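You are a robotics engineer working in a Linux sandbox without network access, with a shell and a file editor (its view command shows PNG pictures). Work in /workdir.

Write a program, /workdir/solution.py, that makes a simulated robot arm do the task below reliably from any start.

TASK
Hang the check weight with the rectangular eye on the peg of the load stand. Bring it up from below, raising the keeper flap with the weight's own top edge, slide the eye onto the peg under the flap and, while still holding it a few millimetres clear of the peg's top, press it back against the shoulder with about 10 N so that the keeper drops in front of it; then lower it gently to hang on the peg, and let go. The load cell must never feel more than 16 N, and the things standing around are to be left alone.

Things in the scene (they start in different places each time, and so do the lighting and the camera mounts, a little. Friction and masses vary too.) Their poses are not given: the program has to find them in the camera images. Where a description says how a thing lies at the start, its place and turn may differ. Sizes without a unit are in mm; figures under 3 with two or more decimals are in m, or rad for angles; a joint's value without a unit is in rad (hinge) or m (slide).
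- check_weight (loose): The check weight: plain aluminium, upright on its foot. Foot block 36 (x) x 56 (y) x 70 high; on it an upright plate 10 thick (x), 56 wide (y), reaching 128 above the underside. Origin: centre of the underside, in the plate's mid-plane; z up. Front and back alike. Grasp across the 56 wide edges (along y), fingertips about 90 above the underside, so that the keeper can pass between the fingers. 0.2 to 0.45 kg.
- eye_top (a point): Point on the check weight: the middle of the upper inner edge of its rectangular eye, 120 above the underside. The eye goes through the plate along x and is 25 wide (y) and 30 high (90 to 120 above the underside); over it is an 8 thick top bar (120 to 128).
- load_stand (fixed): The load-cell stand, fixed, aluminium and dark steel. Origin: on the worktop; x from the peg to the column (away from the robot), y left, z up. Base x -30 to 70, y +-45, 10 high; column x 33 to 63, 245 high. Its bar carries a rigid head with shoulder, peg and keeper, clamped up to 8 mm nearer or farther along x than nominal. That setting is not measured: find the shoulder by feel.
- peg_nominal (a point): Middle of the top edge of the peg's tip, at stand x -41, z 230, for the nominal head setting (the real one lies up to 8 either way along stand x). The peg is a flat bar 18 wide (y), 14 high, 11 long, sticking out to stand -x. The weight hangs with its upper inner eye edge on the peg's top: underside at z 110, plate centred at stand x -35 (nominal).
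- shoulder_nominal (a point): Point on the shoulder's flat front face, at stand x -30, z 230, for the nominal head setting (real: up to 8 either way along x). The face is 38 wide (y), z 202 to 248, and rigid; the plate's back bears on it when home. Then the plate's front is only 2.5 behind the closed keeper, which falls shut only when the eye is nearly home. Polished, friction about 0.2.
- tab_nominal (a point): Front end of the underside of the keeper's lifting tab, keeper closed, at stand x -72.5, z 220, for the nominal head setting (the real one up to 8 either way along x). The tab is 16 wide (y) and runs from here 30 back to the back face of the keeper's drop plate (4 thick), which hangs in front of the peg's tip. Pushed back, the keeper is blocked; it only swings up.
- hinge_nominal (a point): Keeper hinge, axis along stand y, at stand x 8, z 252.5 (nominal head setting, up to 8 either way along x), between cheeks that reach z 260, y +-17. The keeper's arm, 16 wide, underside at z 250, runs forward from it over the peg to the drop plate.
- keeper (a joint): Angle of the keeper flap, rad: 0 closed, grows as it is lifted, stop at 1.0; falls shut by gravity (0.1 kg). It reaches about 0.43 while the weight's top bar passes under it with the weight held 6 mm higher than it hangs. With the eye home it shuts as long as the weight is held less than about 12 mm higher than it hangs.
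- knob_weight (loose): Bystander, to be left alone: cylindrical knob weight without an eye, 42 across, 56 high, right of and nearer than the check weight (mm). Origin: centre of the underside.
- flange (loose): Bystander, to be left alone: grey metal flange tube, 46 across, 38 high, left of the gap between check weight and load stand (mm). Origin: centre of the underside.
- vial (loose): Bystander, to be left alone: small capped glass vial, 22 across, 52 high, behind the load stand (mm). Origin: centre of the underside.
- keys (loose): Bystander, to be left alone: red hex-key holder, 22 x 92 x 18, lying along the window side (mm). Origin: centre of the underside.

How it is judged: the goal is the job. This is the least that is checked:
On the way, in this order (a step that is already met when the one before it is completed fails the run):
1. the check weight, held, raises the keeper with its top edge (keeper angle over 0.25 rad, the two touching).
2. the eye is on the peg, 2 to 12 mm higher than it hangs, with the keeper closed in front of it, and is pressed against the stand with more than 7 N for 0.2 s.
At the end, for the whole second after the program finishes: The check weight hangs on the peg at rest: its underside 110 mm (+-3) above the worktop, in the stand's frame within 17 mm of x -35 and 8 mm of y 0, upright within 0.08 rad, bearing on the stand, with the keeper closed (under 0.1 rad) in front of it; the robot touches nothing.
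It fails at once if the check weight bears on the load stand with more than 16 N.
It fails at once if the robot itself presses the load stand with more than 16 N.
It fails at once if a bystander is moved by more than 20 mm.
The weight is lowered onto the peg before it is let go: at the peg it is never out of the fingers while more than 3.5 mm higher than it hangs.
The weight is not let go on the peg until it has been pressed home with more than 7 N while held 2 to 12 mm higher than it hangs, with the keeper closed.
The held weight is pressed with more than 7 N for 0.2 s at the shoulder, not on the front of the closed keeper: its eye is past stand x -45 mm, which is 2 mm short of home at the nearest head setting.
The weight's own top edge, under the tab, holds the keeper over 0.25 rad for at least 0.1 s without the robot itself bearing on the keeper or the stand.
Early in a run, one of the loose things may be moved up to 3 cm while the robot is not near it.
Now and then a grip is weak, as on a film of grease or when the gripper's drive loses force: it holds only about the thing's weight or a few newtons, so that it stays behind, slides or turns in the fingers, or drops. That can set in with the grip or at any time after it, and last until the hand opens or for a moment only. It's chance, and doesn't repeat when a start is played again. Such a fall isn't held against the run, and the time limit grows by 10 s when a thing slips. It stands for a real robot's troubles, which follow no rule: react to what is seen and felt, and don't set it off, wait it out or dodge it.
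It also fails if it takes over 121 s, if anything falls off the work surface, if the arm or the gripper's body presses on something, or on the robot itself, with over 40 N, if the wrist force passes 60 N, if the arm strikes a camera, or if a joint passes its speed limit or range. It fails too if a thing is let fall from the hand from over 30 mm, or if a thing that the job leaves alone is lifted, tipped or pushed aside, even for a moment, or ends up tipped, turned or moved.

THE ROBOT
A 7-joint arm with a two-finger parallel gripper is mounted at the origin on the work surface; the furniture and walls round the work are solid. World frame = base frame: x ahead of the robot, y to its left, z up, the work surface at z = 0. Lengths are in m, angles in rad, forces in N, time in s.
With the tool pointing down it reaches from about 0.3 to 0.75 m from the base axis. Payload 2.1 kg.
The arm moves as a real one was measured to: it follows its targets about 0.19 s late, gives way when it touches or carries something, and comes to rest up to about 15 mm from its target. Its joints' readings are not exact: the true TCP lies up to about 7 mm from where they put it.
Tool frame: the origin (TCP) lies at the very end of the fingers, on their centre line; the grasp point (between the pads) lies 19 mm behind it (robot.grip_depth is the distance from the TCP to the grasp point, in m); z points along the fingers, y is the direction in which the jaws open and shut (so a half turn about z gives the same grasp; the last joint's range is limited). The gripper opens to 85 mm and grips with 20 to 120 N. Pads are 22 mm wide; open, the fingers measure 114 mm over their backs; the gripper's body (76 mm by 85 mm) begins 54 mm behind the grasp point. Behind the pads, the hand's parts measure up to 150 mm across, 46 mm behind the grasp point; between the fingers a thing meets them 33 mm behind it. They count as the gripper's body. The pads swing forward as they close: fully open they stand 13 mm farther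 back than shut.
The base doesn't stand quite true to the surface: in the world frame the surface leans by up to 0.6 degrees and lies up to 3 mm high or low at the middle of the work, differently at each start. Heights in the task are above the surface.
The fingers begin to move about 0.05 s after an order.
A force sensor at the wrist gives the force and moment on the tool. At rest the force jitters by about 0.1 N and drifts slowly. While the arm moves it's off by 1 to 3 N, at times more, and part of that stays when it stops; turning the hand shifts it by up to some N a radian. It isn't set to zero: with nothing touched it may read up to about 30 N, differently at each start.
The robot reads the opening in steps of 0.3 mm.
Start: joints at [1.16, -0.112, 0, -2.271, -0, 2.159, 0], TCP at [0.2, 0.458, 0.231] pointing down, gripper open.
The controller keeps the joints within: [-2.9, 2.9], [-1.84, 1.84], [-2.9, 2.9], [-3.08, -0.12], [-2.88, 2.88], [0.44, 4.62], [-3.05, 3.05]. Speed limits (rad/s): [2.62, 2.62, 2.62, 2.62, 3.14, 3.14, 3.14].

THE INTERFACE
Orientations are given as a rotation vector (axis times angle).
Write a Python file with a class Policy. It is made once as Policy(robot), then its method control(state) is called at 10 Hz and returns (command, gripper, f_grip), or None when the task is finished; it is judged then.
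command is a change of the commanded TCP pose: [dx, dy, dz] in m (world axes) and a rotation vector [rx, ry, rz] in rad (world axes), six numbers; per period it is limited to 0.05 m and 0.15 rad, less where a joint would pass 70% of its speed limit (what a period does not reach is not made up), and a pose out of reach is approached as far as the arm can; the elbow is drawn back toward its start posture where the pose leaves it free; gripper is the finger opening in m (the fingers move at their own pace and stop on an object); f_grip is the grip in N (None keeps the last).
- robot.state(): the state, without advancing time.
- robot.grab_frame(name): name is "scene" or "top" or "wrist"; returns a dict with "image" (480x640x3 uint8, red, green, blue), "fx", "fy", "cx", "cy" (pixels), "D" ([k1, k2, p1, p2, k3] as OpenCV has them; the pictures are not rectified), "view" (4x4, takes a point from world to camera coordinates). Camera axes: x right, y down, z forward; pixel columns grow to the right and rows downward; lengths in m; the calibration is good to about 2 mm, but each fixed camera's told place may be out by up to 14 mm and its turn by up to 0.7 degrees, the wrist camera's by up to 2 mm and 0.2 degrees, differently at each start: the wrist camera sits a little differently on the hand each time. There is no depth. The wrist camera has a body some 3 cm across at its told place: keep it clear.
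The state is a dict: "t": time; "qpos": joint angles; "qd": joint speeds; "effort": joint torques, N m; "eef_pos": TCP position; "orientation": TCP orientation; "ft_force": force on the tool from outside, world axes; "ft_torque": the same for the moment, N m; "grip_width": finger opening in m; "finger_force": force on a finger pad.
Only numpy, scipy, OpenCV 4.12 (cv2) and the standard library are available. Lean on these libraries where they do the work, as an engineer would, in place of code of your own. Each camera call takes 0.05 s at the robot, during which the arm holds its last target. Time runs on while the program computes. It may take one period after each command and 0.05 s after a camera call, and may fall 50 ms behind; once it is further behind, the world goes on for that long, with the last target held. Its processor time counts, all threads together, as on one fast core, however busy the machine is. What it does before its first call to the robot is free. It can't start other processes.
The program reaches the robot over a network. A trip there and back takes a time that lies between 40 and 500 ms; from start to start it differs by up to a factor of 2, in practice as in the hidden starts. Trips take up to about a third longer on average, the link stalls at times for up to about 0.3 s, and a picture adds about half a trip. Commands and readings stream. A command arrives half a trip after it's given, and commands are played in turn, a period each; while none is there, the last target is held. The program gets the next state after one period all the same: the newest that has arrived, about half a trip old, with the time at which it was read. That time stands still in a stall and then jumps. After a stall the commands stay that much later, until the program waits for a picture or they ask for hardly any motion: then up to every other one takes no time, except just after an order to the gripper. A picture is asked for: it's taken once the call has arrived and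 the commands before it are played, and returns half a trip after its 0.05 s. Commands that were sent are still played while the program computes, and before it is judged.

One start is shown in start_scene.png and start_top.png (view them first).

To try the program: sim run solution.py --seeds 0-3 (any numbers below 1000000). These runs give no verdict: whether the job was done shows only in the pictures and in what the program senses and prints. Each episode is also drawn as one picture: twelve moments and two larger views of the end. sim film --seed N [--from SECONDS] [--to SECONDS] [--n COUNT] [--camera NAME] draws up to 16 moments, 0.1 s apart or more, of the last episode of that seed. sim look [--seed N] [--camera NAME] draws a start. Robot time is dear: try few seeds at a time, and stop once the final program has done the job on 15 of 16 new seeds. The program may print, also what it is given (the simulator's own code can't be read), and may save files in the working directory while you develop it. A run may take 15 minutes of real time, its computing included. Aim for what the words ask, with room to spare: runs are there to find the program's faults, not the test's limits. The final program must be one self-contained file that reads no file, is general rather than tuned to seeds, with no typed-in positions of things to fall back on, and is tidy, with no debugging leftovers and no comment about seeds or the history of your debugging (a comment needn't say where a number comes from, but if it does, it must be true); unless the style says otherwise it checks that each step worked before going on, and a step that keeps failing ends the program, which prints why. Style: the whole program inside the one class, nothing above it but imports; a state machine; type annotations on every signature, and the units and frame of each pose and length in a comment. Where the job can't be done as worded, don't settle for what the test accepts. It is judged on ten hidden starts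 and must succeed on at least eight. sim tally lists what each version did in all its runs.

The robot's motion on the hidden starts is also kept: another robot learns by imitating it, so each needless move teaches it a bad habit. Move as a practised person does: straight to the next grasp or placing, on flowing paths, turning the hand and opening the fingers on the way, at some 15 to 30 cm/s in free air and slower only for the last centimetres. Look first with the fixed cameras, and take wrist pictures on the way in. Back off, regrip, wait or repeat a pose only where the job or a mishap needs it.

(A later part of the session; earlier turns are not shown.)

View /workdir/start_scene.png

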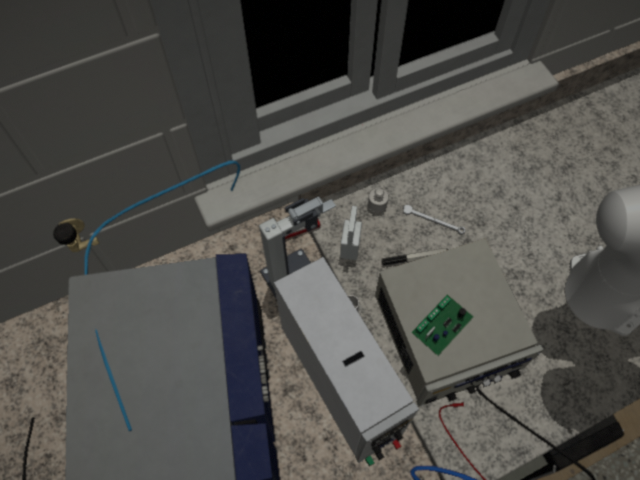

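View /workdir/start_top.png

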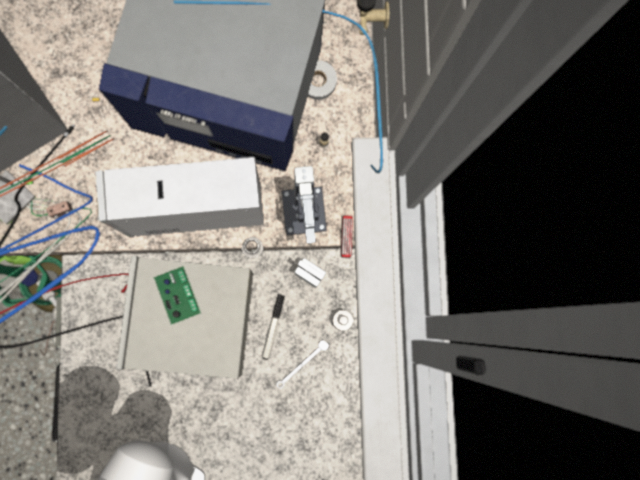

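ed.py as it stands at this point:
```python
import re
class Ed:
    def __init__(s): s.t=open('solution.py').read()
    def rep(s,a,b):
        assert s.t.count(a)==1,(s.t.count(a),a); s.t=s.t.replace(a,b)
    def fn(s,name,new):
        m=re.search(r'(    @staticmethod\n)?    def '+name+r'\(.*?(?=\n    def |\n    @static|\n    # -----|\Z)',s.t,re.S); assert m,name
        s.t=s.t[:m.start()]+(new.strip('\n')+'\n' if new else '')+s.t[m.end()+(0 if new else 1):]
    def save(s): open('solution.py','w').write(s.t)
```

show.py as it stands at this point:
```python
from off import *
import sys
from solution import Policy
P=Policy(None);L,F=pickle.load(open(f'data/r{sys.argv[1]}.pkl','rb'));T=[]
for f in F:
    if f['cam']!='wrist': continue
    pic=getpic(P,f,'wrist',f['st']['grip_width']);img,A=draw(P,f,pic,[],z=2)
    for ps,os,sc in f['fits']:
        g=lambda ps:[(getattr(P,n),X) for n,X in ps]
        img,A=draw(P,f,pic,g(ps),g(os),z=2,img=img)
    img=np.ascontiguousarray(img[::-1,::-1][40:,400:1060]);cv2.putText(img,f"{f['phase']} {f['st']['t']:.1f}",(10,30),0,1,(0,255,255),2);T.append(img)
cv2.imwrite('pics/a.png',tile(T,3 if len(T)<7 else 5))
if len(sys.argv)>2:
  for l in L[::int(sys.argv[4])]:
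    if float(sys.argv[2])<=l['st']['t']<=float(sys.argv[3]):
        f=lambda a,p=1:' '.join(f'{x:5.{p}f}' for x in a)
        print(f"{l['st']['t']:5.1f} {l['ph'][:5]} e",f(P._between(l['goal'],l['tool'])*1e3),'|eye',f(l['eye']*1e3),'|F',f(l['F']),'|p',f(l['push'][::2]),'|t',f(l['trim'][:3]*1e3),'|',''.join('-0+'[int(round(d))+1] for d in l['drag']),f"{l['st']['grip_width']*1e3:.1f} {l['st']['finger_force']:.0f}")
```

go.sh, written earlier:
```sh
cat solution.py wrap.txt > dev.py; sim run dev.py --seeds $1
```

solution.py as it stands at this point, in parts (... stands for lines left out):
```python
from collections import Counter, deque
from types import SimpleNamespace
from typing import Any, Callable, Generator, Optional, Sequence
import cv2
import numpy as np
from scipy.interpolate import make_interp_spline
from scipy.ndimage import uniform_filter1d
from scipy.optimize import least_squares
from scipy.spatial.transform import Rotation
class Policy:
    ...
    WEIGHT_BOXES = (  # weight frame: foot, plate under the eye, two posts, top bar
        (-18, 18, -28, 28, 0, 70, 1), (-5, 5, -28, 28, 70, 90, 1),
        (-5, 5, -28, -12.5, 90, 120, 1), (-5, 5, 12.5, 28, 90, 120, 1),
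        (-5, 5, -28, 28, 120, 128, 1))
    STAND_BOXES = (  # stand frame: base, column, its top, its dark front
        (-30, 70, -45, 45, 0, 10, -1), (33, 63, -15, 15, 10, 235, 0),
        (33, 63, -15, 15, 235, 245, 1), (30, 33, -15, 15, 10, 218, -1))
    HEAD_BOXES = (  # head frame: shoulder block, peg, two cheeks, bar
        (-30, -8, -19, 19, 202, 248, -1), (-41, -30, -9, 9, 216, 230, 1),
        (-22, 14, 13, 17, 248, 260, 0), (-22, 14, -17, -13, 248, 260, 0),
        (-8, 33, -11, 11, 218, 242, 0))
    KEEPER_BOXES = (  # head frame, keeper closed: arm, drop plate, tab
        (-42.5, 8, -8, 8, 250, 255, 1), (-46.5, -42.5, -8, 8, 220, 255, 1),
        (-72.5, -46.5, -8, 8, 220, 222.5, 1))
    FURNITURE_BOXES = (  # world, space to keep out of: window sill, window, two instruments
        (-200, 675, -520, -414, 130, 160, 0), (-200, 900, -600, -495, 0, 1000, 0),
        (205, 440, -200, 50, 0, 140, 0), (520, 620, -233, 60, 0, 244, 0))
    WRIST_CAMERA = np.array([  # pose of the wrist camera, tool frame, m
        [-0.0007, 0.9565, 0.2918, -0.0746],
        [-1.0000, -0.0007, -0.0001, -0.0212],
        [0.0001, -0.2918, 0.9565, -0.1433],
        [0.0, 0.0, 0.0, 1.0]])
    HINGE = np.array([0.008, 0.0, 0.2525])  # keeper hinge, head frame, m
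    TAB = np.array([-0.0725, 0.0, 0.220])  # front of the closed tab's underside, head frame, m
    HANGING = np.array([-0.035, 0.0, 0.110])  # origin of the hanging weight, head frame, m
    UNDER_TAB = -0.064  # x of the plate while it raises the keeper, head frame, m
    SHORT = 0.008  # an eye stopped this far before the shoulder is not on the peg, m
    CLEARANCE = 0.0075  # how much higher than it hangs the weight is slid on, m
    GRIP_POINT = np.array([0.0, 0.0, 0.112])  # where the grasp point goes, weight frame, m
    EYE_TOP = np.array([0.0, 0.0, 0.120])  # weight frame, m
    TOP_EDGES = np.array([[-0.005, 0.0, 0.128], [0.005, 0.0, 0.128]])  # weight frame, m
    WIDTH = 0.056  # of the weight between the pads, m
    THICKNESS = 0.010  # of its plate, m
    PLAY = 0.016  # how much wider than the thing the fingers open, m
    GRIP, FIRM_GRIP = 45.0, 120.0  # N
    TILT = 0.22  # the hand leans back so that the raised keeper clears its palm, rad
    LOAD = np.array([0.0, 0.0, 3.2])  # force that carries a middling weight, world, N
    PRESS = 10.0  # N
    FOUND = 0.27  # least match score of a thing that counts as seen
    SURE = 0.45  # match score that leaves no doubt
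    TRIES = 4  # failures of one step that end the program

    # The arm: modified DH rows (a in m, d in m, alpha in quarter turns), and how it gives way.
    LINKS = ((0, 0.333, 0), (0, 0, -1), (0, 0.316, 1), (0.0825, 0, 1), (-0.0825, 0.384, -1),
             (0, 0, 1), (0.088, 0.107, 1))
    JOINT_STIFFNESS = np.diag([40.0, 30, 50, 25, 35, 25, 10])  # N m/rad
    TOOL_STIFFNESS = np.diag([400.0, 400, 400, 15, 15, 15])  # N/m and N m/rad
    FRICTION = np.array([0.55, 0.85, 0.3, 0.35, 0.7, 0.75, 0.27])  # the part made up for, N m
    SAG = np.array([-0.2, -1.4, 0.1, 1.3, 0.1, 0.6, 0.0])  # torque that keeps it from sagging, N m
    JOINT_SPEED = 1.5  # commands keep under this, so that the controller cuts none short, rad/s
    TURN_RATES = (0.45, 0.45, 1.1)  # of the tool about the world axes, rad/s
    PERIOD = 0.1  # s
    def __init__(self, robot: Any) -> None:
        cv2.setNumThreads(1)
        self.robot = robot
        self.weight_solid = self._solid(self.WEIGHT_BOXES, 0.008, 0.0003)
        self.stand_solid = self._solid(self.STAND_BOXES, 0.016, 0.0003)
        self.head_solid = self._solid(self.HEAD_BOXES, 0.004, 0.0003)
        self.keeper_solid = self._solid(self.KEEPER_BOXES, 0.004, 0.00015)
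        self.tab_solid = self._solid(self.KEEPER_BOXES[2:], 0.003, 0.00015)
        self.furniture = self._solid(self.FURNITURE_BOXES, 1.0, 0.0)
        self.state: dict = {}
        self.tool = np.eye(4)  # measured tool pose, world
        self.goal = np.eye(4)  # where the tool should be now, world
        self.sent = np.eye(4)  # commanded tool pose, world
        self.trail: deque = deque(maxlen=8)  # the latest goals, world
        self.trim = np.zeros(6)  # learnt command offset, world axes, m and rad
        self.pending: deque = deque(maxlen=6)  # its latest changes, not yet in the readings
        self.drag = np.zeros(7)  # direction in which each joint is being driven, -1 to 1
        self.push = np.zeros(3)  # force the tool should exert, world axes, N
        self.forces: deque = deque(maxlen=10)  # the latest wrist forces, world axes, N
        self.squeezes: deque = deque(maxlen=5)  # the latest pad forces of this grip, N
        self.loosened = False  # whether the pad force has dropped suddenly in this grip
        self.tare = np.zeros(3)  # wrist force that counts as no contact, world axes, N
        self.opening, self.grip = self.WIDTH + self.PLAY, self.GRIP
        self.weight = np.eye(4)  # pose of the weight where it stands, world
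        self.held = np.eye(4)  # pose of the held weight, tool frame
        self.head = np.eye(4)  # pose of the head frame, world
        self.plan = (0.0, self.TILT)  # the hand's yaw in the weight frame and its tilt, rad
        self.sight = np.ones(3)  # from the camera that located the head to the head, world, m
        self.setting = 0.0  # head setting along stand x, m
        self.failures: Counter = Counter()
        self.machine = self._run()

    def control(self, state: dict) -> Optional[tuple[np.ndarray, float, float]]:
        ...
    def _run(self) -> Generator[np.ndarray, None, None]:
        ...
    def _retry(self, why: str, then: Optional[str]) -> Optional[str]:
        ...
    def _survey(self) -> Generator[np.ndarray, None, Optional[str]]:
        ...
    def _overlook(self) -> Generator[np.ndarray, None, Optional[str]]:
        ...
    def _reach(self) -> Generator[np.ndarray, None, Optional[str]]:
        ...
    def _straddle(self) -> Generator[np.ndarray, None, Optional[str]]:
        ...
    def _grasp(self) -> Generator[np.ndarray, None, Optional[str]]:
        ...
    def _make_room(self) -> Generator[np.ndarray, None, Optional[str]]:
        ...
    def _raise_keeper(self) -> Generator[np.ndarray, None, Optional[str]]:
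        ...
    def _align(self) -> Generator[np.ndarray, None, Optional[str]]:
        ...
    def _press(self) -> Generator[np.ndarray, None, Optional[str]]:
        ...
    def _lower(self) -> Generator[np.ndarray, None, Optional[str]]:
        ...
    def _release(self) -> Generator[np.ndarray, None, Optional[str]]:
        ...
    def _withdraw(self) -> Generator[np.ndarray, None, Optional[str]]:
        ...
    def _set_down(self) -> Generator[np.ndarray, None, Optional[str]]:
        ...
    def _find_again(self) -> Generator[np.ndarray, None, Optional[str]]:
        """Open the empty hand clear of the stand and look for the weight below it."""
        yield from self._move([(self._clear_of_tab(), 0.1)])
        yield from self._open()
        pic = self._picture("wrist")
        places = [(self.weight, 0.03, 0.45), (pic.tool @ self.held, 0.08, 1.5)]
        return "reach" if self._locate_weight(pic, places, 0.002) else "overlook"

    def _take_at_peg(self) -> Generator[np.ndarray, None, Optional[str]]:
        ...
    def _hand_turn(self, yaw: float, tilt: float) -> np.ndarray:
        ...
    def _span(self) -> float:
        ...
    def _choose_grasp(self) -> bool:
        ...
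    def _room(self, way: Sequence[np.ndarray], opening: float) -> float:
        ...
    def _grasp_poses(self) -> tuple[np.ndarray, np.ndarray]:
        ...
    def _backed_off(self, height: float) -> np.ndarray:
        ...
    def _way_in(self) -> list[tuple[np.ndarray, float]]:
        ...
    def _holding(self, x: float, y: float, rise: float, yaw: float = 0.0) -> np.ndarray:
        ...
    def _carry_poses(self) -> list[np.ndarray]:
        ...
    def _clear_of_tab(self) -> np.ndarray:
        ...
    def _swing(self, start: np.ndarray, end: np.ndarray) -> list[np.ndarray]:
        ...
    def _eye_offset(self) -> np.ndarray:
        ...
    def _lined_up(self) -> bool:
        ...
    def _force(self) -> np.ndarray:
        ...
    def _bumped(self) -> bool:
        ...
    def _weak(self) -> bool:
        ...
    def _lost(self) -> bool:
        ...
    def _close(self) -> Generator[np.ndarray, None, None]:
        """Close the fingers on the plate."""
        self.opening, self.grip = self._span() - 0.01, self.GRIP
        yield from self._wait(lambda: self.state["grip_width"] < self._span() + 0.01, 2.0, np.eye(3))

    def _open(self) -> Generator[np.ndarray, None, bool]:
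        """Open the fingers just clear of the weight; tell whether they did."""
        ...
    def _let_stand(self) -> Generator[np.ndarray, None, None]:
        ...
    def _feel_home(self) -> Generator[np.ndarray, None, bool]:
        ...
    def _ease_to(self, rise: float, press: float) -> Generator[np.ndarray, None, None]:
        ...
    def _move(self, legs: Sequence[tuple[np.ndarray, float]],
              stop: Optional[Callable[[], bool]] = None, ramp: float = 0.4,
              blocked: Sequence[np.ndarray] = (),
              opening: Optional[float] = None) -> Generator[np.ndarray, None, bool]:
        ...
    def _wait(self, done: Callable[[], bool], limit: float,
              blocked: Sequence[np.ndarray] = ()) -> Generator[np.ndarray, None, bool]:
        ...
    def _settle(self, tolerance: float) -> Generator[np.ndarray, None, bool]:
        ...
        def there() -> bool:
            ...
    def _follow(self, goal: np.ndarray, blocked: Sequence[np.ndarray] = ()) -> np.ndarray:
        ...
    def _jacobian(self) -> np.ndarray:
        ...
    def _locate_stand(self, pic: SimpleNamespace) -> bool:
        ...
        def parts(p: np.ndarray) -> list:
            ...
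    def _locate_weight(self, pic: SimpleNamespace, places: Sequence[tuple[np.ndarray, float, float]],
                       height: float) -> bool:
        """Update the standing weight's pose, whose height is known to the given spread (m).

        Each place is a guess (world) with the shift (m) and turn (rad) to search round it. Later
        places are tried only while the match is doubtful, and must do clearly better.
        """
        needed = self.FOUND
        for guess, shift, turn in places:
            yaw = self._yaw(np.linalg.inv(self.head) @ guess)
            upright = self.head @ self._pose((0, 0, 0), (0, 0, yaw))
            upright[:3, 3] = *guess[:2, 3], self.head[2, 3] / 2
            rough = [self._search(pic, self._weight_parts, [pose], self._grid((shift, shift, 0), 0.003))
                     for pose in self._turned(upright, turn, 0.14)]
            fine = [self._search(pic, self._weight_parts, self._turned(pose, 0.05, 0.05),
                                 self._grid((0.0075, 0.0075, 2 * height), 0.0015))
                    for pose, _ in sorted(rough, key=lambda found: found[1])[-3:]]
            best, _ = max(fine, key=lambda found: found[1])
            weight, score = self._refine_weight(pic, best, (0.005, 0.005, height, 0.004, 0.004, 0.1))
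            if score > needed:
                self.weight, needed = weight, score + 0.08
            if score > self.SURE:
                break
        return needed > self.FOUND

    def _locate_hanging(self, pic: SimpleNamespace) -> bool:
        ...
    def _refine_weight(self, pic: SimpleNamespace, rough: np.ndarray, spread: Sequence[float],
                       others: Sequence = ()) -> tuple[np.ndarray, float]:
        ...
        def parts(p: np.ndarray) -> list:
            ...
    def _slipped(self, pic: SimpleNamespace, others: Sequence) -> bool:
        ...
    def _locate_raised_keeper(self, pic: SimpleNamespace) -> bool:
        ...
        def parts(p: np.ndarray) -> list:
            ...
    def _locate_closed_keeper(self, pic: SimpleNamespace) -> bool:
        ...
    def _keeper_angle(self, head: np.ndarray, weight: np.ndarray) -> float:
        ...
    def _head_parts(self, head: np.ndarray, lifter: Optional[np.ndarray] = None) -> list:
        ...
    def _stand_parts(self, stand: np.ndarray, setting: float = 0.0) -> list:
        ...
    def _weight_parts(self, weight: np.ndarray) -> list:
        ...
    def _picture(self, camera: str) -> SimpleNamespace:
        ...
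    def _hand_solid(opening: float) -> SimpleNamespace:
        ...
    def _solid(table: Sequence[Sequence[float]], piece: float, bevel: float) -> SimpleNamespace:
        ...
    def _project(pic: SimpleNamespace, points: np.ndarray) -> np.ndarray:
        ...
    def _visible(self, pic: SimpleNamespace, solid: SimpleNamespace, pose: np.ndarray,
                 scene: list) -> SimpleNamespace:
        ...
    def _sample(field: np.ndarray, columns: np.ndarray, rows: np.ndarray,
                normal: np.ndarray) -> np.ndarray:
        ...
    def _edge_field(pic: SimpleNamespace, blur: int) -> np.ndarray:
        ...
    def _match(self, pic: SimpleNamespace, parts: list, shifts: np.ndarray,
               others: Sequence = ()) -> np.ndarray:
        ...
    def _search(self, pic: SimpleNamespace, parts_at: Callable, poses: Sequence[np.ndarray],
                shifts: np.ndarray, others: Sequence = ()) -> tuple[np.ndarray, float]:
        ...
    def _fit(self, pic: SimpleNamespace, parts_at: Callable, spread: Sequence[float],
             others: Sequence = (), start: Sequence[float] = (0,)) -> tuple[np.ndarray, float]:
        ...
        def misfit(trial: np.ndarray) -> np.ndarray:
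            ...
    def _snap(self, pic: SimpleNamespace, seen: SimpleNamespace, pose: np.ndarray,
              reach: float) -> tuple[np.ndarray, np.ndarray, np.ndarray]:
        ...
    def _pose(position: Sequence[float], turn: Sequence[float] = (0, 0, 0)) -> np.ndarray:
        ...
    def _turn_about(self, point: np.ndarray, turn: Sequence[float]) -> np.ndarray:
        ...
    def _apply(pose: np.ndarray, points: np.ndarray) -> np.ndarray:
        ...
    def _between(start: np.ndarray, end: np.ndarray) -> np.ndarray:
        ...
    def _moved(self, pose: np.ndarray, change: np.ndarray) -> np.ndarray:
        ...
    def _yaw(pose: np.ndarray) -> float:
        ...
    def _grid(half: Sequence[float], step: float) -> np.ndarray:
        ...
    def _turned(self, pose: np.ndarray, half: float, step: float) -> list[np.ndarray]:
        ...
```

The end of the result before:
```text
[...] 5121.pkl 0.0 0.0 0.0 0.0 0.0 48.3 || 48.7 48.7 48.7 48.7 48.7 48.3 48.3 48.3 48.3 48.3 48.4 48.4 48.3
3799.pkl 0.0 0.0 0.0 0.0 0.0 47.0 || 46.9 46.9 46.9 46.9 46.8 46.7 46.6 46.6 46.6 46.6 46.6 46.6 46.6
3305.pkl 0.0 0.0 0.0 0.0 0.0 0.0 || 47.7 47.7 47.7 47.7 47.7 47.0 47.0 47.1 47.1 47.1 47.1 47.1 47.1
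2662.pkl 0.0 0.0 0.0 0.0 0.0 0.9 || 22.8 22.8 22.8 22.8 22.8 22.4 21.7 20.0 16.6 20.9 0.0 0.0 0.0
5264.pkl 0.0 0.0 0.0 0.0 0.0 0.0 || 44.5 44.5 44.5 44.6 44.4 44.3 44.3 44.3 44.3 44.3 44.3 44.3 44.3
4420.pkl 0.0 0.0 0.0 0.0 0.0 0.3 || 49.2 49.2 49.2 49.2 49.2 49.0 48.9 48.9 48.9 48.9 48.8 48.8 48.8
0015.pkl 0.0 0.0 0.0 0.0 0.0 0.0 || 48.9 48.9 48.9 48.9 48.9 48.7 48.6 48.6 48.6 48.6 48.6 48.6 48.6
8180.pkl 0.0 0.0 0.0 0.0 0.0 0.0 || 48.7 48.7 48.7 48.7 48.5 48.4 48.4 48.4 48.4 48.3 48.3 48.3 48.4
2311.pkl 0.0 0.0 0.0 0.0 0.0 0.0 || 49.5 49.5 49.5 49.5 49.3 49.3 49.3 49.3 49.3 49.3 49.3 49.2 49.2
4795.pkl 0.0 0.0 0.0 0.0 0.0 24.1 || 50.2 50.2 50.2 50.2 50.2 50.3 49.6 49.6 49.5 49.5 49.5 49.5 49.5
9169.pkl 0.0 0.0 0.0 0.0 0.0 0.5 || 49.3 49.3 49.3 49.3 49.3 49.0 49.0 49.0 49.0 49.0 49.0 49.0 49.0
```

```bash
cd /workdir && python3 - <<'EOF'
import pickle,glob,numpy as np,os
for fn in sorted(glob.glob('/workdir/data/r*.pkl'),key=os.path.getmtime):
    L,F=pickle.load(open(fn,'rb'))
    print(fn[-8:],' '.join(f"{f['phase'][:5]}{[round(x[2],2) for x in f['fits'] if x[0][0][0]=='weight_solid']}" for f in F[1:]))
EOF
```

```text
5506.pkl overl[0.49] grasp[0.62] grasp[0.53] align[0.44] press[0.54] relea[]
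2822.pkl overl[0.58] grasp[0.65] grasp[0.68] grasp[0.7] align[0.52] press[0.5] relea[0.63]
5993.pkl overl[0.54] grasp[0.58] grasp[0.45] grasp[0.49] grasp[0.41] align[0.49] grasp[0.51] grasp[0.4] align[0.49] grasp[0.53] grasp[0.46] align[0.43] press[0.51] press[0.47] relea[0.49]
5121.pkl overl[0.39] grasp[0.54] grasp[0.45] align[0.34] press[0.4] relea[0.36]
3799.pkl overl[0.63] grasp[0.58] grasp[0.47] grasp[0.63] grasp[0.57] align[0.66] press[0.57] relea[0.52]
3305.pkl overl[0.55] grasp[0.57] grasp[0.52] grasp[0.51] grasp[0.49] align[0.5] press[0.54] relea[0.49]
2662.pkl overl[0.53] grasp[0.6] grasp[0.53] find_[0.53] grasp[0.64] grasp[0.52] align[0.48] align[0.44] align[0.45] press[0.49] relea[0.58]
5264.pkl overl[0.5] grasp[0.38] grasp[0.43] grasp[0.57] grasp[0.55] align[0.5] press[0.6] press[0.58] relea[0.62]
4420.pkl overl[0.59] strad[0.68] grasp[0.61] find_[0.24, 0.18] overl[0.28, 0.19]
0015.pkl overl[0.54] strad[0.48] grasp[0.49] align[0.45] align[0.48] press[0.44] relea[0.54]
8180.pkl overl[0.57] strad[0.66] grasp[0.69] align[0.62] align[0.6] press[0.54] press[0.54] relea[0.56]
2311.pkl overl[0.59] strad[0.68] grasp[0.62] align[0.57] take_[0.6] take_[0.62] press[0.63] relea[0.6]
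4795.pkl overl[0.58] strad[0.38] grasp[0.37] align[0.44] strad[0.38] grasp[0.42] align[0.41] strad[0.35] grasp[0.45] align[0.38] strad[0.39] grasp[0.47] align[0.44]
9169.pkl overl[0.56] strad[0.56] grasp[0.57] find_[0.28, 0.32] strad[0.28] strad[0.2] overl[0.32, 0.24] strad[0.25] overl[0.3, 0.37] strad[0.23] overl[0.32, 0.32] strad[0.15]
```

```bash
cd /workdir && diff sol_v9.py solution.py
```

```text
98a99,100
>         self.squeezes: deque = deque(maxlen=5)  # the latest pad forces of this grip, N
>         self.loosened = False  # whether the pad force has dropped suddenly in this grip
114a117,119
>         self.squeezes.append(state["finger_force"])
>         pads = list(self.squeezes)
>         self.loosened |= min(pads[:2]) - max(pads[-2:]) > 1.1
128a134
>         self.goal = self.sent = self.tool
144d149
<         self.goal = self.sent = self.tool
176d180
<         # The stand's seeming sideways lean is mostly the hand's, which displaces far things.
177a182
>         # The stand's seeming sideways lean is mostly the hand's, which displaces far things.
384c389
<         A pinch on the plate's faces, to move the weight first, is the last choice.
---
>         A pinch on the plate's faces, to move the weight first, and a steep tilt come last.
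393,394c398,399
<                 cost = (abs(heading + 0.2) + 3 * abs(tilt - self.TILT)
<                         + 4 * (self._span() < self.WIDTH) + 2000 * max(0.0, 0.008 - room))
---
>                 cost = (abs(heading + 0.2) + 3 * abs(tilt - self.TILT) + 2000 * max(0.0, 0.008 - room)
>                         + (4 if self._span() < self.WIDTH else 5 * (tilt > 0.4)))
498,499c503,504
<         """Whether the pads press much less than ordered."""
<         return self.state["finger_force"] < 0.7 * self.GRIP
---
>         """Whether the pads press much less than ordered, or have been felt to give."""
>         return self.state["finger_force"] < 0.7 * self.GRIP or self.loosened
```

```bash
cd /workdir && cat > e11.py <<'EOF'
from ed import *
e=Ed()
e.rep('''< self._span() + 0.01, 2.0, np.eye(3))
''','''< self._span() + 0.01, 2.0, np.eye(3))
        self.squeezes.clear()
        self.loosened = False
''')
e.rep('''    SURE = 0.45 ''','''    FOUND_AGAIN = 0.38  # the same for a weight that has been dropped and may be lying down
    SURE = 0.45 ''')
e.rep('''        self.held = np.eye(4)  # pose''','''        self.dropped = False  # whether it has left the hand and not been seen standing since
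        self.held = np.eye(4)  # pose''')
e.rep('''        needed = self.FOUND
        for guess''','''        least = needed = self.FOUND_AGAIN if self.dropped else self.FOUND
        for guess''')
e.rep('''                self.weight, needed = weight, score + 0.08
''','''                self.weight, self.dropped, needed = weight, False, score + 0.08
''')
e.rep("return needed > self.FOUND","return needed > least")
e.rep('''        yield from self._move([(self._clear_of_tab(), 0.1)])
''','''        self.dropped = True
        yield from self._move([(self._clear_of_tab(), 0.1)])
''')
e.save()
EOF
python3 e11.py
python3 - <<'EOF'
t=open('/workdir/wrap.txt').read()
t=t.replace("""        r=super()._slipped(*a);s.sc+=['SLIP']*r;return r""","""        ex=a[0].tool@s.held;r=super()._slipped(*a);m=np.array([s.EYE_TOP,.3*s.EYE_TOP]);w=s.F[-1]['fits'][-1][0][0][1]
        s.sc+=['SLIP'*r+'%.1fpx'%np.abs(s._project(a[0],s._apply(ex,m))-s._project(a[0],s._apply(w,m))).max()];return r""")
open('/workdir/wrap.txt','w').write(t)
EOF
awk 'length>102{print FILENAME":"FNR": "length}' solution.py; python3 -m pyflakes solution.py 2>&1 | head; sh go.sh 100-105
```

```text
solution.py:193: 103
solution.py:691: 104
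seed 100: ran (28.26 s, 0.41 s of it while the program computed)
  peaks (forces smoothed over 0.04 s; joint_speed as a share of its limit): {'wrist_N': 11.23, 'joint_speed': 0.36}
  printed:
    Going to 'reach': the weight has been moved.
    The weight hangs on the peg behind the keeper.
    2158 head [ 601.8 -307.1    1.8] -0.17 set 5.6 W [ 445.5 -304.8   -0.3] 0.33 plan 0.00 0.22 lean [ 3.6 11. ]
    survey@0.8 | overlook@4.1[0.61, 0.53] | reach@6.4 | straddle@6.4[0.66] | reach@7.6 | straddle@10.3[0.66] | grasp@11.7[0.55] | raise_keeper@14.9 | align@18.3[0.57, '1.6px', 0.51] eye[-17.6   1.3   6.7] F[0.1 0.2 0. ] | press@22.9[0.54, '1.0px', 0.47] eye[-0.1 -0.2  7.4] F[-10.4  -0.4   1.5] | lower@24.4 eye[-0.7 -0.9  0.1] F[-4.4  1.2  4. ] | release@26.1[0.52]
seed 101: ran (23.32 s, 0.47 s of it while the program computed)
  peaks (forces smoothed over 0.04 s; joint_speed as a share of its limit): {'wrist_N': 10.25, 'joint_speed': 0.24}
  printed:
    The weight hangs on the peg behind the keeper.
    3150 head [ 608.9 -321.     3.3] 0.05 set 7.0 W [ 371.1 -314.9   -0.7] 0.21 plan 0.00 0.22 lean [ 0.9 18.6]
    survey@0.7 | overlook@4.0[0.6, 0.54] | reach@6.3 | straddle@8.2[0.66] | grasp@9.2[0.67] | raise_keeper@12.3 | align@14.2[0.58, '1.7px', 0.43] eye[-18.5   1.1   7.9] F[ 0.3  0.1 -0. ] | press@17.6[0.51, '2.3px', 0.56] eye[-0.1 -0.3  4.1] F[-9.9  0.5  2.5] | lower@19.9 eye[-0.5 -1.1 -0.8] F[-0.8 -0.5  2.5] | release@21.4[0.52]
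seed 102: ran (27.77 s, 0.42 s of it while the program computed)
  peaks (forces smoothed over 0.04 s; joint_speed as a share of its limit): {'wrist_N': 11.4, 'joint_speed': 0.3}
  printed:
    Going to 'grasp': the grip is weak.
    The weight hangs on the peg behind the keeper.
    5483 head [ 601.8 -362.    -0.8] -0.06 set 8.3 W [ 394.8 -304.7   -0.3] -0.06 plan 0.00 0.22 lean [ 3.  13.7]
    survey@0.8 | overlook@4.3[0.62, 0.58] | reach@6.6 | straddle@8.8[0.6] | grasp@11.3[0.61] | grasp@12.5[0.55] | raise_keeper@15.7 | align@18.2[0.44, '1.1px', 0.42] eye[-17.2   1.1   7.9] F[ 0.1 -0.2  0.2] | press@22.5[0.51, '1.9px', 0.48] eye[-0.1  0.6  7.6] F[-10.3   0.1   1.7] | lower@24.1 eye[-0.5 -3.1 -0.3] F[-2.3  0.4  2.9] | release@25.7[0.48]
seed 103: ran (26.52 s, 0.47 s of it while the program computed)
  peaks (forces smoothed over 0.04 s; joint_speed as a share of its limit): {'wrist_N': 12.2, 'joint_speed': 0.21}
  printed:
    The weight hangs on the peg behind the keeper.
    0902 head [ 546.6 -356.2   -0.2] 0.15 set 4.6 W [ 376.5 -338.8   -0.5] 0.15 plan 0.00 0.10 lean [-1.  13.5]
    survey@0.8 | overlook@4.2[0.54, 0.56] | reach@6.5 | straddle@8.8[0.63] | grasp@10.2[0.61] | raise_keeper@13.3 | align@15.8[0.47, '0.3px', 0.4] eye[-16.7   1.2   7.8] F[0.5 0.3 0.2] | press@20.2[0.52, '0.5px', 0.5] eye[-0.1 -1.   6. ] F[-11.1   0.5   2.2] | lower@22.6 eye[-0.8 -0.7 -1.2] F[-2.1 -0.6  2.9] | release@24.3[0.54]
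seed 104: ran (34.22 s, 0.51 s of it while the program computed)
  peaks (forces smoothed over 0.04 s; joint_speed as a share of its limit): {'wrist_N': 11.24, 'joint_speed': 0.52}
  printed:
    Going to 'reach': the weight has been moved.
    Going to 'reach': the weight stood too close to something for its grasp.
    The weight hangs on the peg behind the keeper.
    0594 head [ 600.9 -303.3    2.5] -0.13 set 3.0 W [ 397.6 -370.     0.5] -0.39 plan 0.00 0.22 lean [ 2.5 12.9]
    survey@0.7 | overlook@3.9[0.57, 0.56] | reach@7.3 | straddle@7.3[0.51] | reach@8.3 | straddle@10.2[0.54] | grasp@11.2[0.47] | make_room@13.4 | reach@15.6 | straddle@17.6[0.61] | grasp@18.6[0.52] | raise_keeper@22.1 | align@23.8[0.49, '0.3px', 0.4] eye[-21.9   0.8   7.4] F[-0.   0.  -0.2] | press@28.9[0.55, '0.6px', 0.45] eye[-0.1  0.8  8.2] F[-10.6   0.2   1.7] | lower@30.7 eye[-0.8 -3.2 -0.8] F[-2.2 -0.2  2.8] | release@32.3[0.56]
seed 105: ran (25.72 s, 0.47 s of it while the program computed)
  peaks (forces smoothed over 0.04 s; joint_speed as a share of its limit): {'wrist_N': 10.69, 'joint_speed': 0.49}
  printed:
    The weight hangs on the peg behind the keeper.
    1049 head [ 587.2 -281.5    6.8] 0.01 set 5.0 W [ 386.5 -336.5   -0.6] 1.33 plan 0.00 0.22 lean [ 1.3 13. ]
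    survey@0.8 | overlook@3.9[0.56, 0.6] | reach@6.8 | straddle@8.8[0.61] | grasp@10.0[0.61] | raise_keeper@13.9 | align@16.3[0.58, '0.8px', 0.43] eye[-21.7  -0.8   6. ] F[ 0.  0. -0.] | press@20.2[0.54, '0.9px', 0.44] eye[-0.  1.  6.] F[-9.9  0.3  2.6] | lower@22.0 eye[-0.7 -1.4 -1.8] F[-2.4  0.5  2.8] | release@23.6[0.51]
seed 100 drawn, picture: /workdir/pics/film_43_100.png
seed 101 drawn, picture: /workdir/pics/film_43_101.png
seed 102 drawn, picture: /workdir/pics/film_43_102.png
seed 103 drawn, picture: /workdir/pics/film_43_103.png
seed 104 drawn, picture: /workdir/pics/film_43_104.png
seed 105 drawn, picture: /workdir/pics/film_43_105.png
6 run
```

View /workdir/pics/film_43_104.png

```bash
cd /workdir && python3 show.py 0594 23 32.5 2; awk 'length>100{print FNR": "$0}' solution.py; sim tally | tail -3
```

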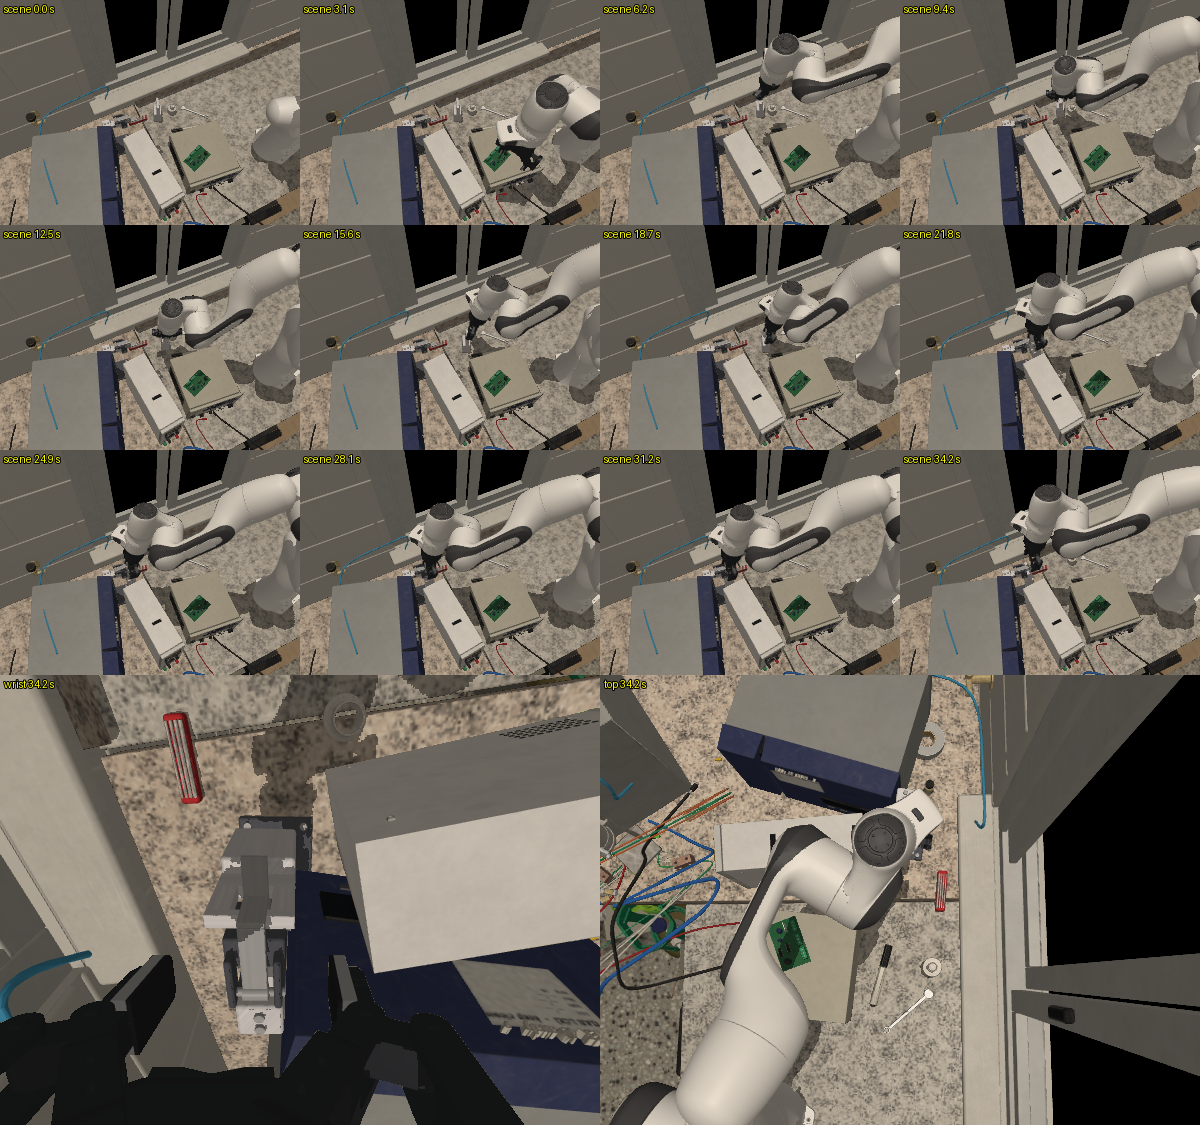

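```text
 23.1 align e  -8.5   3.8  -2.2   2.1   5.9   9.6 |eye -29.8   2.8   5.3 |F   0.1   0.0  -0.2 |p   0.0   3.2 |t  -0.5   0.1   1.2 | 0+++--+ 55.3 48
 23.3 align e -10.4   4.3  -2.1   3.7   5.3   1.3 |eye -29.8   2.8   5.5 |F   0.0   0.1   0.1 |p   0.0   3.2 |t  -0.6  -0.3   1.3 | 0+++--+ 55.3 48
 23.4 align e -10.7   4.0  -1.3   3.5   3.7  -1.6 |eye -28.9   2.5   6.2 |F  -0.7   0.2  -0.3 |p   0.0   3.2 |t  -0.6  -0.0   1.7 | 0+++--+ 55.3 48
 23.6 align e  -7.9   2.5   0.1   2.4   0.6  -2.9 |eye -24.8   1.3   7.6 |F  -0.0  -0.1  -0.6 |p   0.0   3.2 |t  -0.6  -0.1   1.5 | 0+++--+ 55.3 48
 23.8 press e  -6.4   1.7  -0.1   2.1  -0.1  -2.7 |eye -21.9   0.8   7.4 |F   0.0  -0.3  -0.2 |p   0.0   3.2 |t  -0.6  -0.4   1.4 | 0+++--+ 55.3 48
 24.1 press e  -7.3   2.0   0.2   1.3  -1.5  -2.0 |eye -19.7   1.0   7.7 |F  -0.2   0.0  -0.1 |p   0.0   3.2 |t  -0.7  -0.7   1.4 | 0+++--+ 55.3 48
 24.3 press e  -9.3   2.3   0.3   1.0  -1.7  -1.6 |eye -18.5   1.0   7.8 |F  -0.2  -0.2  -0.1 |p   0.0   3.2 |t  -0.7  -0.9   1.4 | 0+++--+ 55.3 48
 24.4 press e -11.2   2.4   0.3   0.9  -1.5  -1.3 |eye -17.2   0.9   7.8 |F   0.0   0.3  -0.2 |p   0.0   3.2 |t  -0.7  -1.0   1.3 | 0+++--+ 55.3 48
 24.7 press e -11.4   2.3   0.3   0.5  -1.3  -0.9 |eye -14.2   0.8   7.8 |F   0.1  -0.0   0.1 |p   0.0   3.2 |t  -0.7  -1.1   1.3 | 0+++--+ 55.3 48
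 24.9 press e -10.0   2.2   0.7  -0.6  -2.9  -0.5 |eye -10.4   0.8   8.2 |F   0.9  -0.3   0.2 |p   0.0   3.2 |t  -0.7  -1.3   1.1 | 0+++--+ 55.3 48
 25.1 press e  -5.0   1.7   1.6  -2.1  -6.1   0.1 |eye  -5.3   1.0   9.1 |F   1.3   0.2   0.4 |p   0.8   3.2 |t  -0.8  -1.5   1.0 | -+++--+ 55.3 48
 25.3 press e  -2.4   1.0   1.6  -1.6  -4.6   0.1 |eye  -2.6   0.7   9.1 |F  -0.1   0.1   0.5 |p   2.4   3.2 |t  -0.8  -1.6   1.1 | -+++--+ 55.3 48
 25.5 press e  -1.2   0.5   1.6  -0.9  -3.4  -0.1 |eye  -1.3   0.3   9.1 |F  -0.0   0.3   0.5 |p   4.0   3.2 |t  -0.8  -1.6   1.1 | -+++--+ 55.3 48
 25.7 press e  -1.0   0.5   1.3   0.3  -1.6   0.1 |eye  -1.1   0.3   8.8 |F  -1.3   0.2   0.6 |p   5.6   3.2 |t  -0.8  -1.6   1.1 | -+++--+ 55.3 48
 25.9 press e  -1.0   0.5   1.3   0.6  -0.5   0.6 |eye  -1.1   0.3   8.8 |F  -2.2   0.3   0.6 |p   7.1   3.2 |t  -0.8  -1.7   1.1 | -+++--+ 55.3 49
 26.1 press e  -1.0   0.4   1.3   0.7   0.5   1.1 |eye  -1.0   0.3   8.8 |F  -3.2   0.5   0.7 |p   8.7   3.2 |t  -0.8  -1.8   1.1 | -+++--+ 55.3 49
 26.3 press e  -0.9   0.4   1.4   0.2   1.3   2.0 |eye  -1.0   0.3   8.9 |F  -4.5   0.5   0.9 |p  10.3   3.2 |t  -0.8  -1.9   1.1 | -+++--+ 55.3 49
 26.5 press e  -0.9   0.4   1.4  -0.4   1.9   2.9 |eye  -0.9   0.3   8.9 |F  -5.8   0.5   1.0 |p  11.8   3.2 |t  -0.8  -1.9   1.1 | -+++-0+ 55.3 49
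 26.7 press e  -0.9   0.4   1.4  -1.1   2.2   3.2 |eye  -0.9   0.3   8.9 |F  -6.7   0.4   1.2 |p  12.6   3.2 |t  -0.8  -2.0   1.1 | -+++-0+ 55.3 49
 26.9 press e  -0.8   0.4   1.4  -1.5   2.5   3.2 |eye  -0.8   0.3   8.9 |F  -7.5   0.2   1.4 |p  13.1   3.2 |t  -0.8  -2.0   1.1 | -++000+ 55.3 49
 27.1 press e  -0.8   0.4   1.4  -1.5   2.5   3.0 |eye  -0.8   0.3   8.9 |F  -8.0   0.1   1.4 |p  13.6   3.2 |t  -0.8  -2.1   1.1 | -++000+ 55.3 49
 27.3 press e  -0.8   0.4   1.4  -1.5   2.5   2.8 |eye  -0.8   0.3   9.0 |F  -8.0   0.0   1.4 |p  14.6   3.2 |t  -0.9  -2.2   1.1 | -++000+ 55.3 49
 27.5 press e  -0.8   0.4   1.4  -1.4   2.4   2.6 |eye  -0.8   0.3   9.0 |F  -8.1   0.0   1.5 |p  15.6   3.2 |t  -0.9  -2.2   1.1 | -++0+++ 55.3 49
 27.7 press e  -0.8   0.4   1.4  -1.4   2.4   2.4 |eye  -0.8   0.3   8.9 |F  -8.2  -0.1   1.5 |p  16.4   3.2 |t  -0.9  -2.3   1.1 | -++0+++ 55.3 49
 27.9 press e  -0.8   0.4   1.4  -1.3   2.4   2.3 |eye  -0.8   0.3   9.0 |F  -8.2  -0.3   1.4 |p  17.0   3.2 |t  -0.9  -2.4   1.1 | -0+0+++ 55.3 49
 28.1 press e  -0.7   0.4   1.5  -1.5   2.2   2.3 |eye  -0.7   0.3   9.0 |F  -9.5  -0.2   1.5 |p  17.0   3.2 |t  -0.9  -2.4   1.1 | -0+0+++ 55.3 49
 28.3 press e  -0.7   0.4   1.5  -1.5   2.1   2.3 |eye  -0.1   0.8   8.2 |F -10.4   0.1   1.7 |p  16.8   3.2 |t  -0.9  -2.5   0.7 | -0+-+++ 55.3 49
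 29.0 lower e  -0.5   0.5   3.4  -1.6   2.1   2.3 |eye  -0.1   0.8   8.2 |F -10.8   0.2   1.8 |p  13.2   3.2 |t  -0.9  -2.5   0.9 | -++-++0 55.3 49
 29.2 lower e  -0.4   0.6   5.4  -1.6   2.1   2.3 |eye  -0.1   0.8   8.2 |F -10.7   0.2   1.8 |p   9.6   3.2 |t  -0.9  -2.6   1.0 | -++-++0 55.3 49
 29.4 lower e  -0.3   0.7   7.1  -1.3   2.3   2.2 |eye  -0.2   0.7   8.0 |F  -9.9   0.8   2.3 |p   6.1   3.2 |t  -0.9  -2.6   1.0 | -++-++- 55.3 49
 29.6 lower e  -0.3   0.2   7.1  -0.5   3.6   1.0 |eye  -0.3   0.1   6.1 |F  -7.7   0.5   1.9 |p   2.5   3.2 |t  -0.9  -2.6   0.9 | -++-++- 55.3 49
 29.8 lower e  -0.7  -0.9   5.0  -0.2   4.2  -0.9 |eye  -0.4  -1.0   4.0 |F  -5.1   0.5   1.3 |p   2.5   2.5 |t  -0.9  -2.3   0.9 | -++-++- 55.3 49
 30.0 lower e  -1.0  -2.0   3.2  -0.8   2.8  -3.3 |eye  -0.6  -2.1   2.2 |F  -2.6   0.1   1.0 |p   2.5   1.8 |t  -0.8  -1.7   0.9 | -0+-++- 55.3 49
 30.2 lower e  -1.2  -3.1   1.1  -1.0   0.3  -6.6 |eye  -0.8  -3.2   0.1 |F  -1.2   0.1   0.5 |p   2.5   1.1 |t  -0.7  -0.8   0.9 | -0+-++- 55.3 49
 30.4 lower e  -1.2  -3.1   0.3  -1.3  -0.7  -7.2 |eye  -0.8  -3.2  -0.8 |F  -2.0   0.4   2.5 |p   2.5   0.4 |t  -0.6   0.0   0.9 | -0+-++- 55.3 49
 30.6 lower e  -1.2  -3.1   0.2  -1.2  -0.7  -7.2 |eye  -0.8  -3.2  -0.8 |F  -2.0  -0.1   2.7 |p   2.5  -0.3 |t  -0.5   0.7   0.9 | -0+-++- 55.3 49
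 30.8 relea e  -1.2  -3.1   0.2  -1.2  -0.7  -7.1 |eye  -0.8  -3.2  -0.8 |F  -2.4  -0.4   3.3 |p   0.0   0.0 |t  -0.6  -0.1   0.9 | -0+-++- 55.3 49
 31.0 relea e  -1.2  -3.0   0.2  -1.1  -0.7  -7.0 |eye  -0.8  -3.1  -0.9 |F  -2.2  -0.7   3.7 |p   0.0   0.0 |t  -0.6  -0.3   0.9 | -0+-+0- 55.3 49
 31.2 relea e   0.5  -2.1  -1.5  -1.7  -3.5  -5.4 |eye   0.2  -1.9  -0.6 |F   0.0   0.1   3.3 |p   0.0   0.0 |t  -0.6   0.4   0.8 | --+0+-- 68.8 0
 31.4 relea e   2.6  -2.5 -11.3  -1.6  -3.6  -5.4 |eye   0.2  -2.0  -0.6 |F   0.1   0.0   3.4 |p   0.0   0.0 |t  -0.6   1.3   0.7 | --++0-- 69.1 0
 31.6 relea e   5.9  -3.7 -27.9  -1.8  -3.5  -5.3 |eye  -0.0  -2.6  -0.6 |F   0.1  -0.2   3.4 |p   0.0   0.0 |t  -0.5   1.7   0.7 | --0+--0 69.1 0
 31.8 relea e  11.2  -4.6 -49.2  -2.8  -5.5  -4.9 |eye   0.2  -2.5   0.9 |F   0.3  -0.1   3.2 |p   0.0   0.0 |t  -0.6   2.0   0.7 | --0+--+ 69.1 0
 32.0 relea e  14.3  -3.7 -60.8  -1.8  -5.9  -2.9 |eye  -1.3  -1.2   9.7 |F   0.3   0.1   3.2 |p   0.0   0.0 |t  -0.7   2.1   0.7 | ---+--+ 69.1 0
 32.2 relea e  13.6  -1.7 -50.8   0.1  -6.3   0.2 |eye  -3.7   0.5  26.3 |F  -0.0   0.1   3.4 |p   0.0   0.0 |t  -1.0   2.0   0.6 | ---+--+ 69.1 0
193:         if not (yield from self._move(self._way_in(), self._bumped, opening=self._span() + self.PLAY)):
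285:         """Slide the eye on until the shoulder is felt, press, and see that the keeper has dropped."""
401:                 cost = (abs(heading + 0.2) + 3 * abs(tilt - self.TILT) + 2000 * max(0.0, 0.008 - room)
410:         finger = np.array([(0.007, half + 0.004, -0.011, 0.005), (0.008, half + 0.008, -0.05, 0.007),
427:         """Tool poses (world) at the planned grasp and, fingertips just over the weight, before it."""
445:         """Tool pose (world) for the weight at x, y, yaw (head frame) and a rise over hanging (m)."""
461:         clear = self._moved(lifted, self._between(lifted, before) * (0.15, 0.3, 0.85, 0.5, 0.5, 0.5))
516:         yield from self._wait(lambda: self.state["grip_width"] < self._span() + 0.01, 2.0, np.eye(3))
638:         elbow = (np.eye(7) - inverse @ jacobian) @ self.state["qd"] * self.PERIOD  # self-motion, rad
655:             columns.append(np.r_[np.cross(link[:3, 2], self.tool[:3, 3] - link[:3, 3]), link[:3, 2]])
679:     def _locate_weight(self, pic: SimpleNamespace, places: Sequence[tuple[np.ndarray, float, float]],
691:             rough = [self._search(pic, self._weight_parts, [pose], self._grid((shift, shift, 0), 0.003))
697:             weight, score = self._refine_weight(pic, best, (0.005, 0.005, height, 0.004, 0.004, 0.1))
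853:                 filled = ((beside > boxes[..., 0]) & (beside < boxes[..., 1])).all(axis=2).any(axis=1)
915:         """Slope directions, faint edges counting nearly like strong ones, widened by blur pixels."""
953:         """Fit the parameters of parts_at (zero-mean, of the given spread) to the picture's edges."""
965:             found = [self._snap(pic, self._visible(pic, solid, pose, [*parts, *others]), pose, reach)
version 9, devi.py: 6 runs, on seeds 6,8-9,11-13; peak wrist force 13 N, highest fall 54 mm, largest shift of a thing to be left alone 12 mm
version 10, dev.py: 6 runs, on seeds 100-105; peak wrist force 12 N, highest fall 0 mm, largest shift of a thing to be left alone 0 mm
The program as it stands hasn't run.
```

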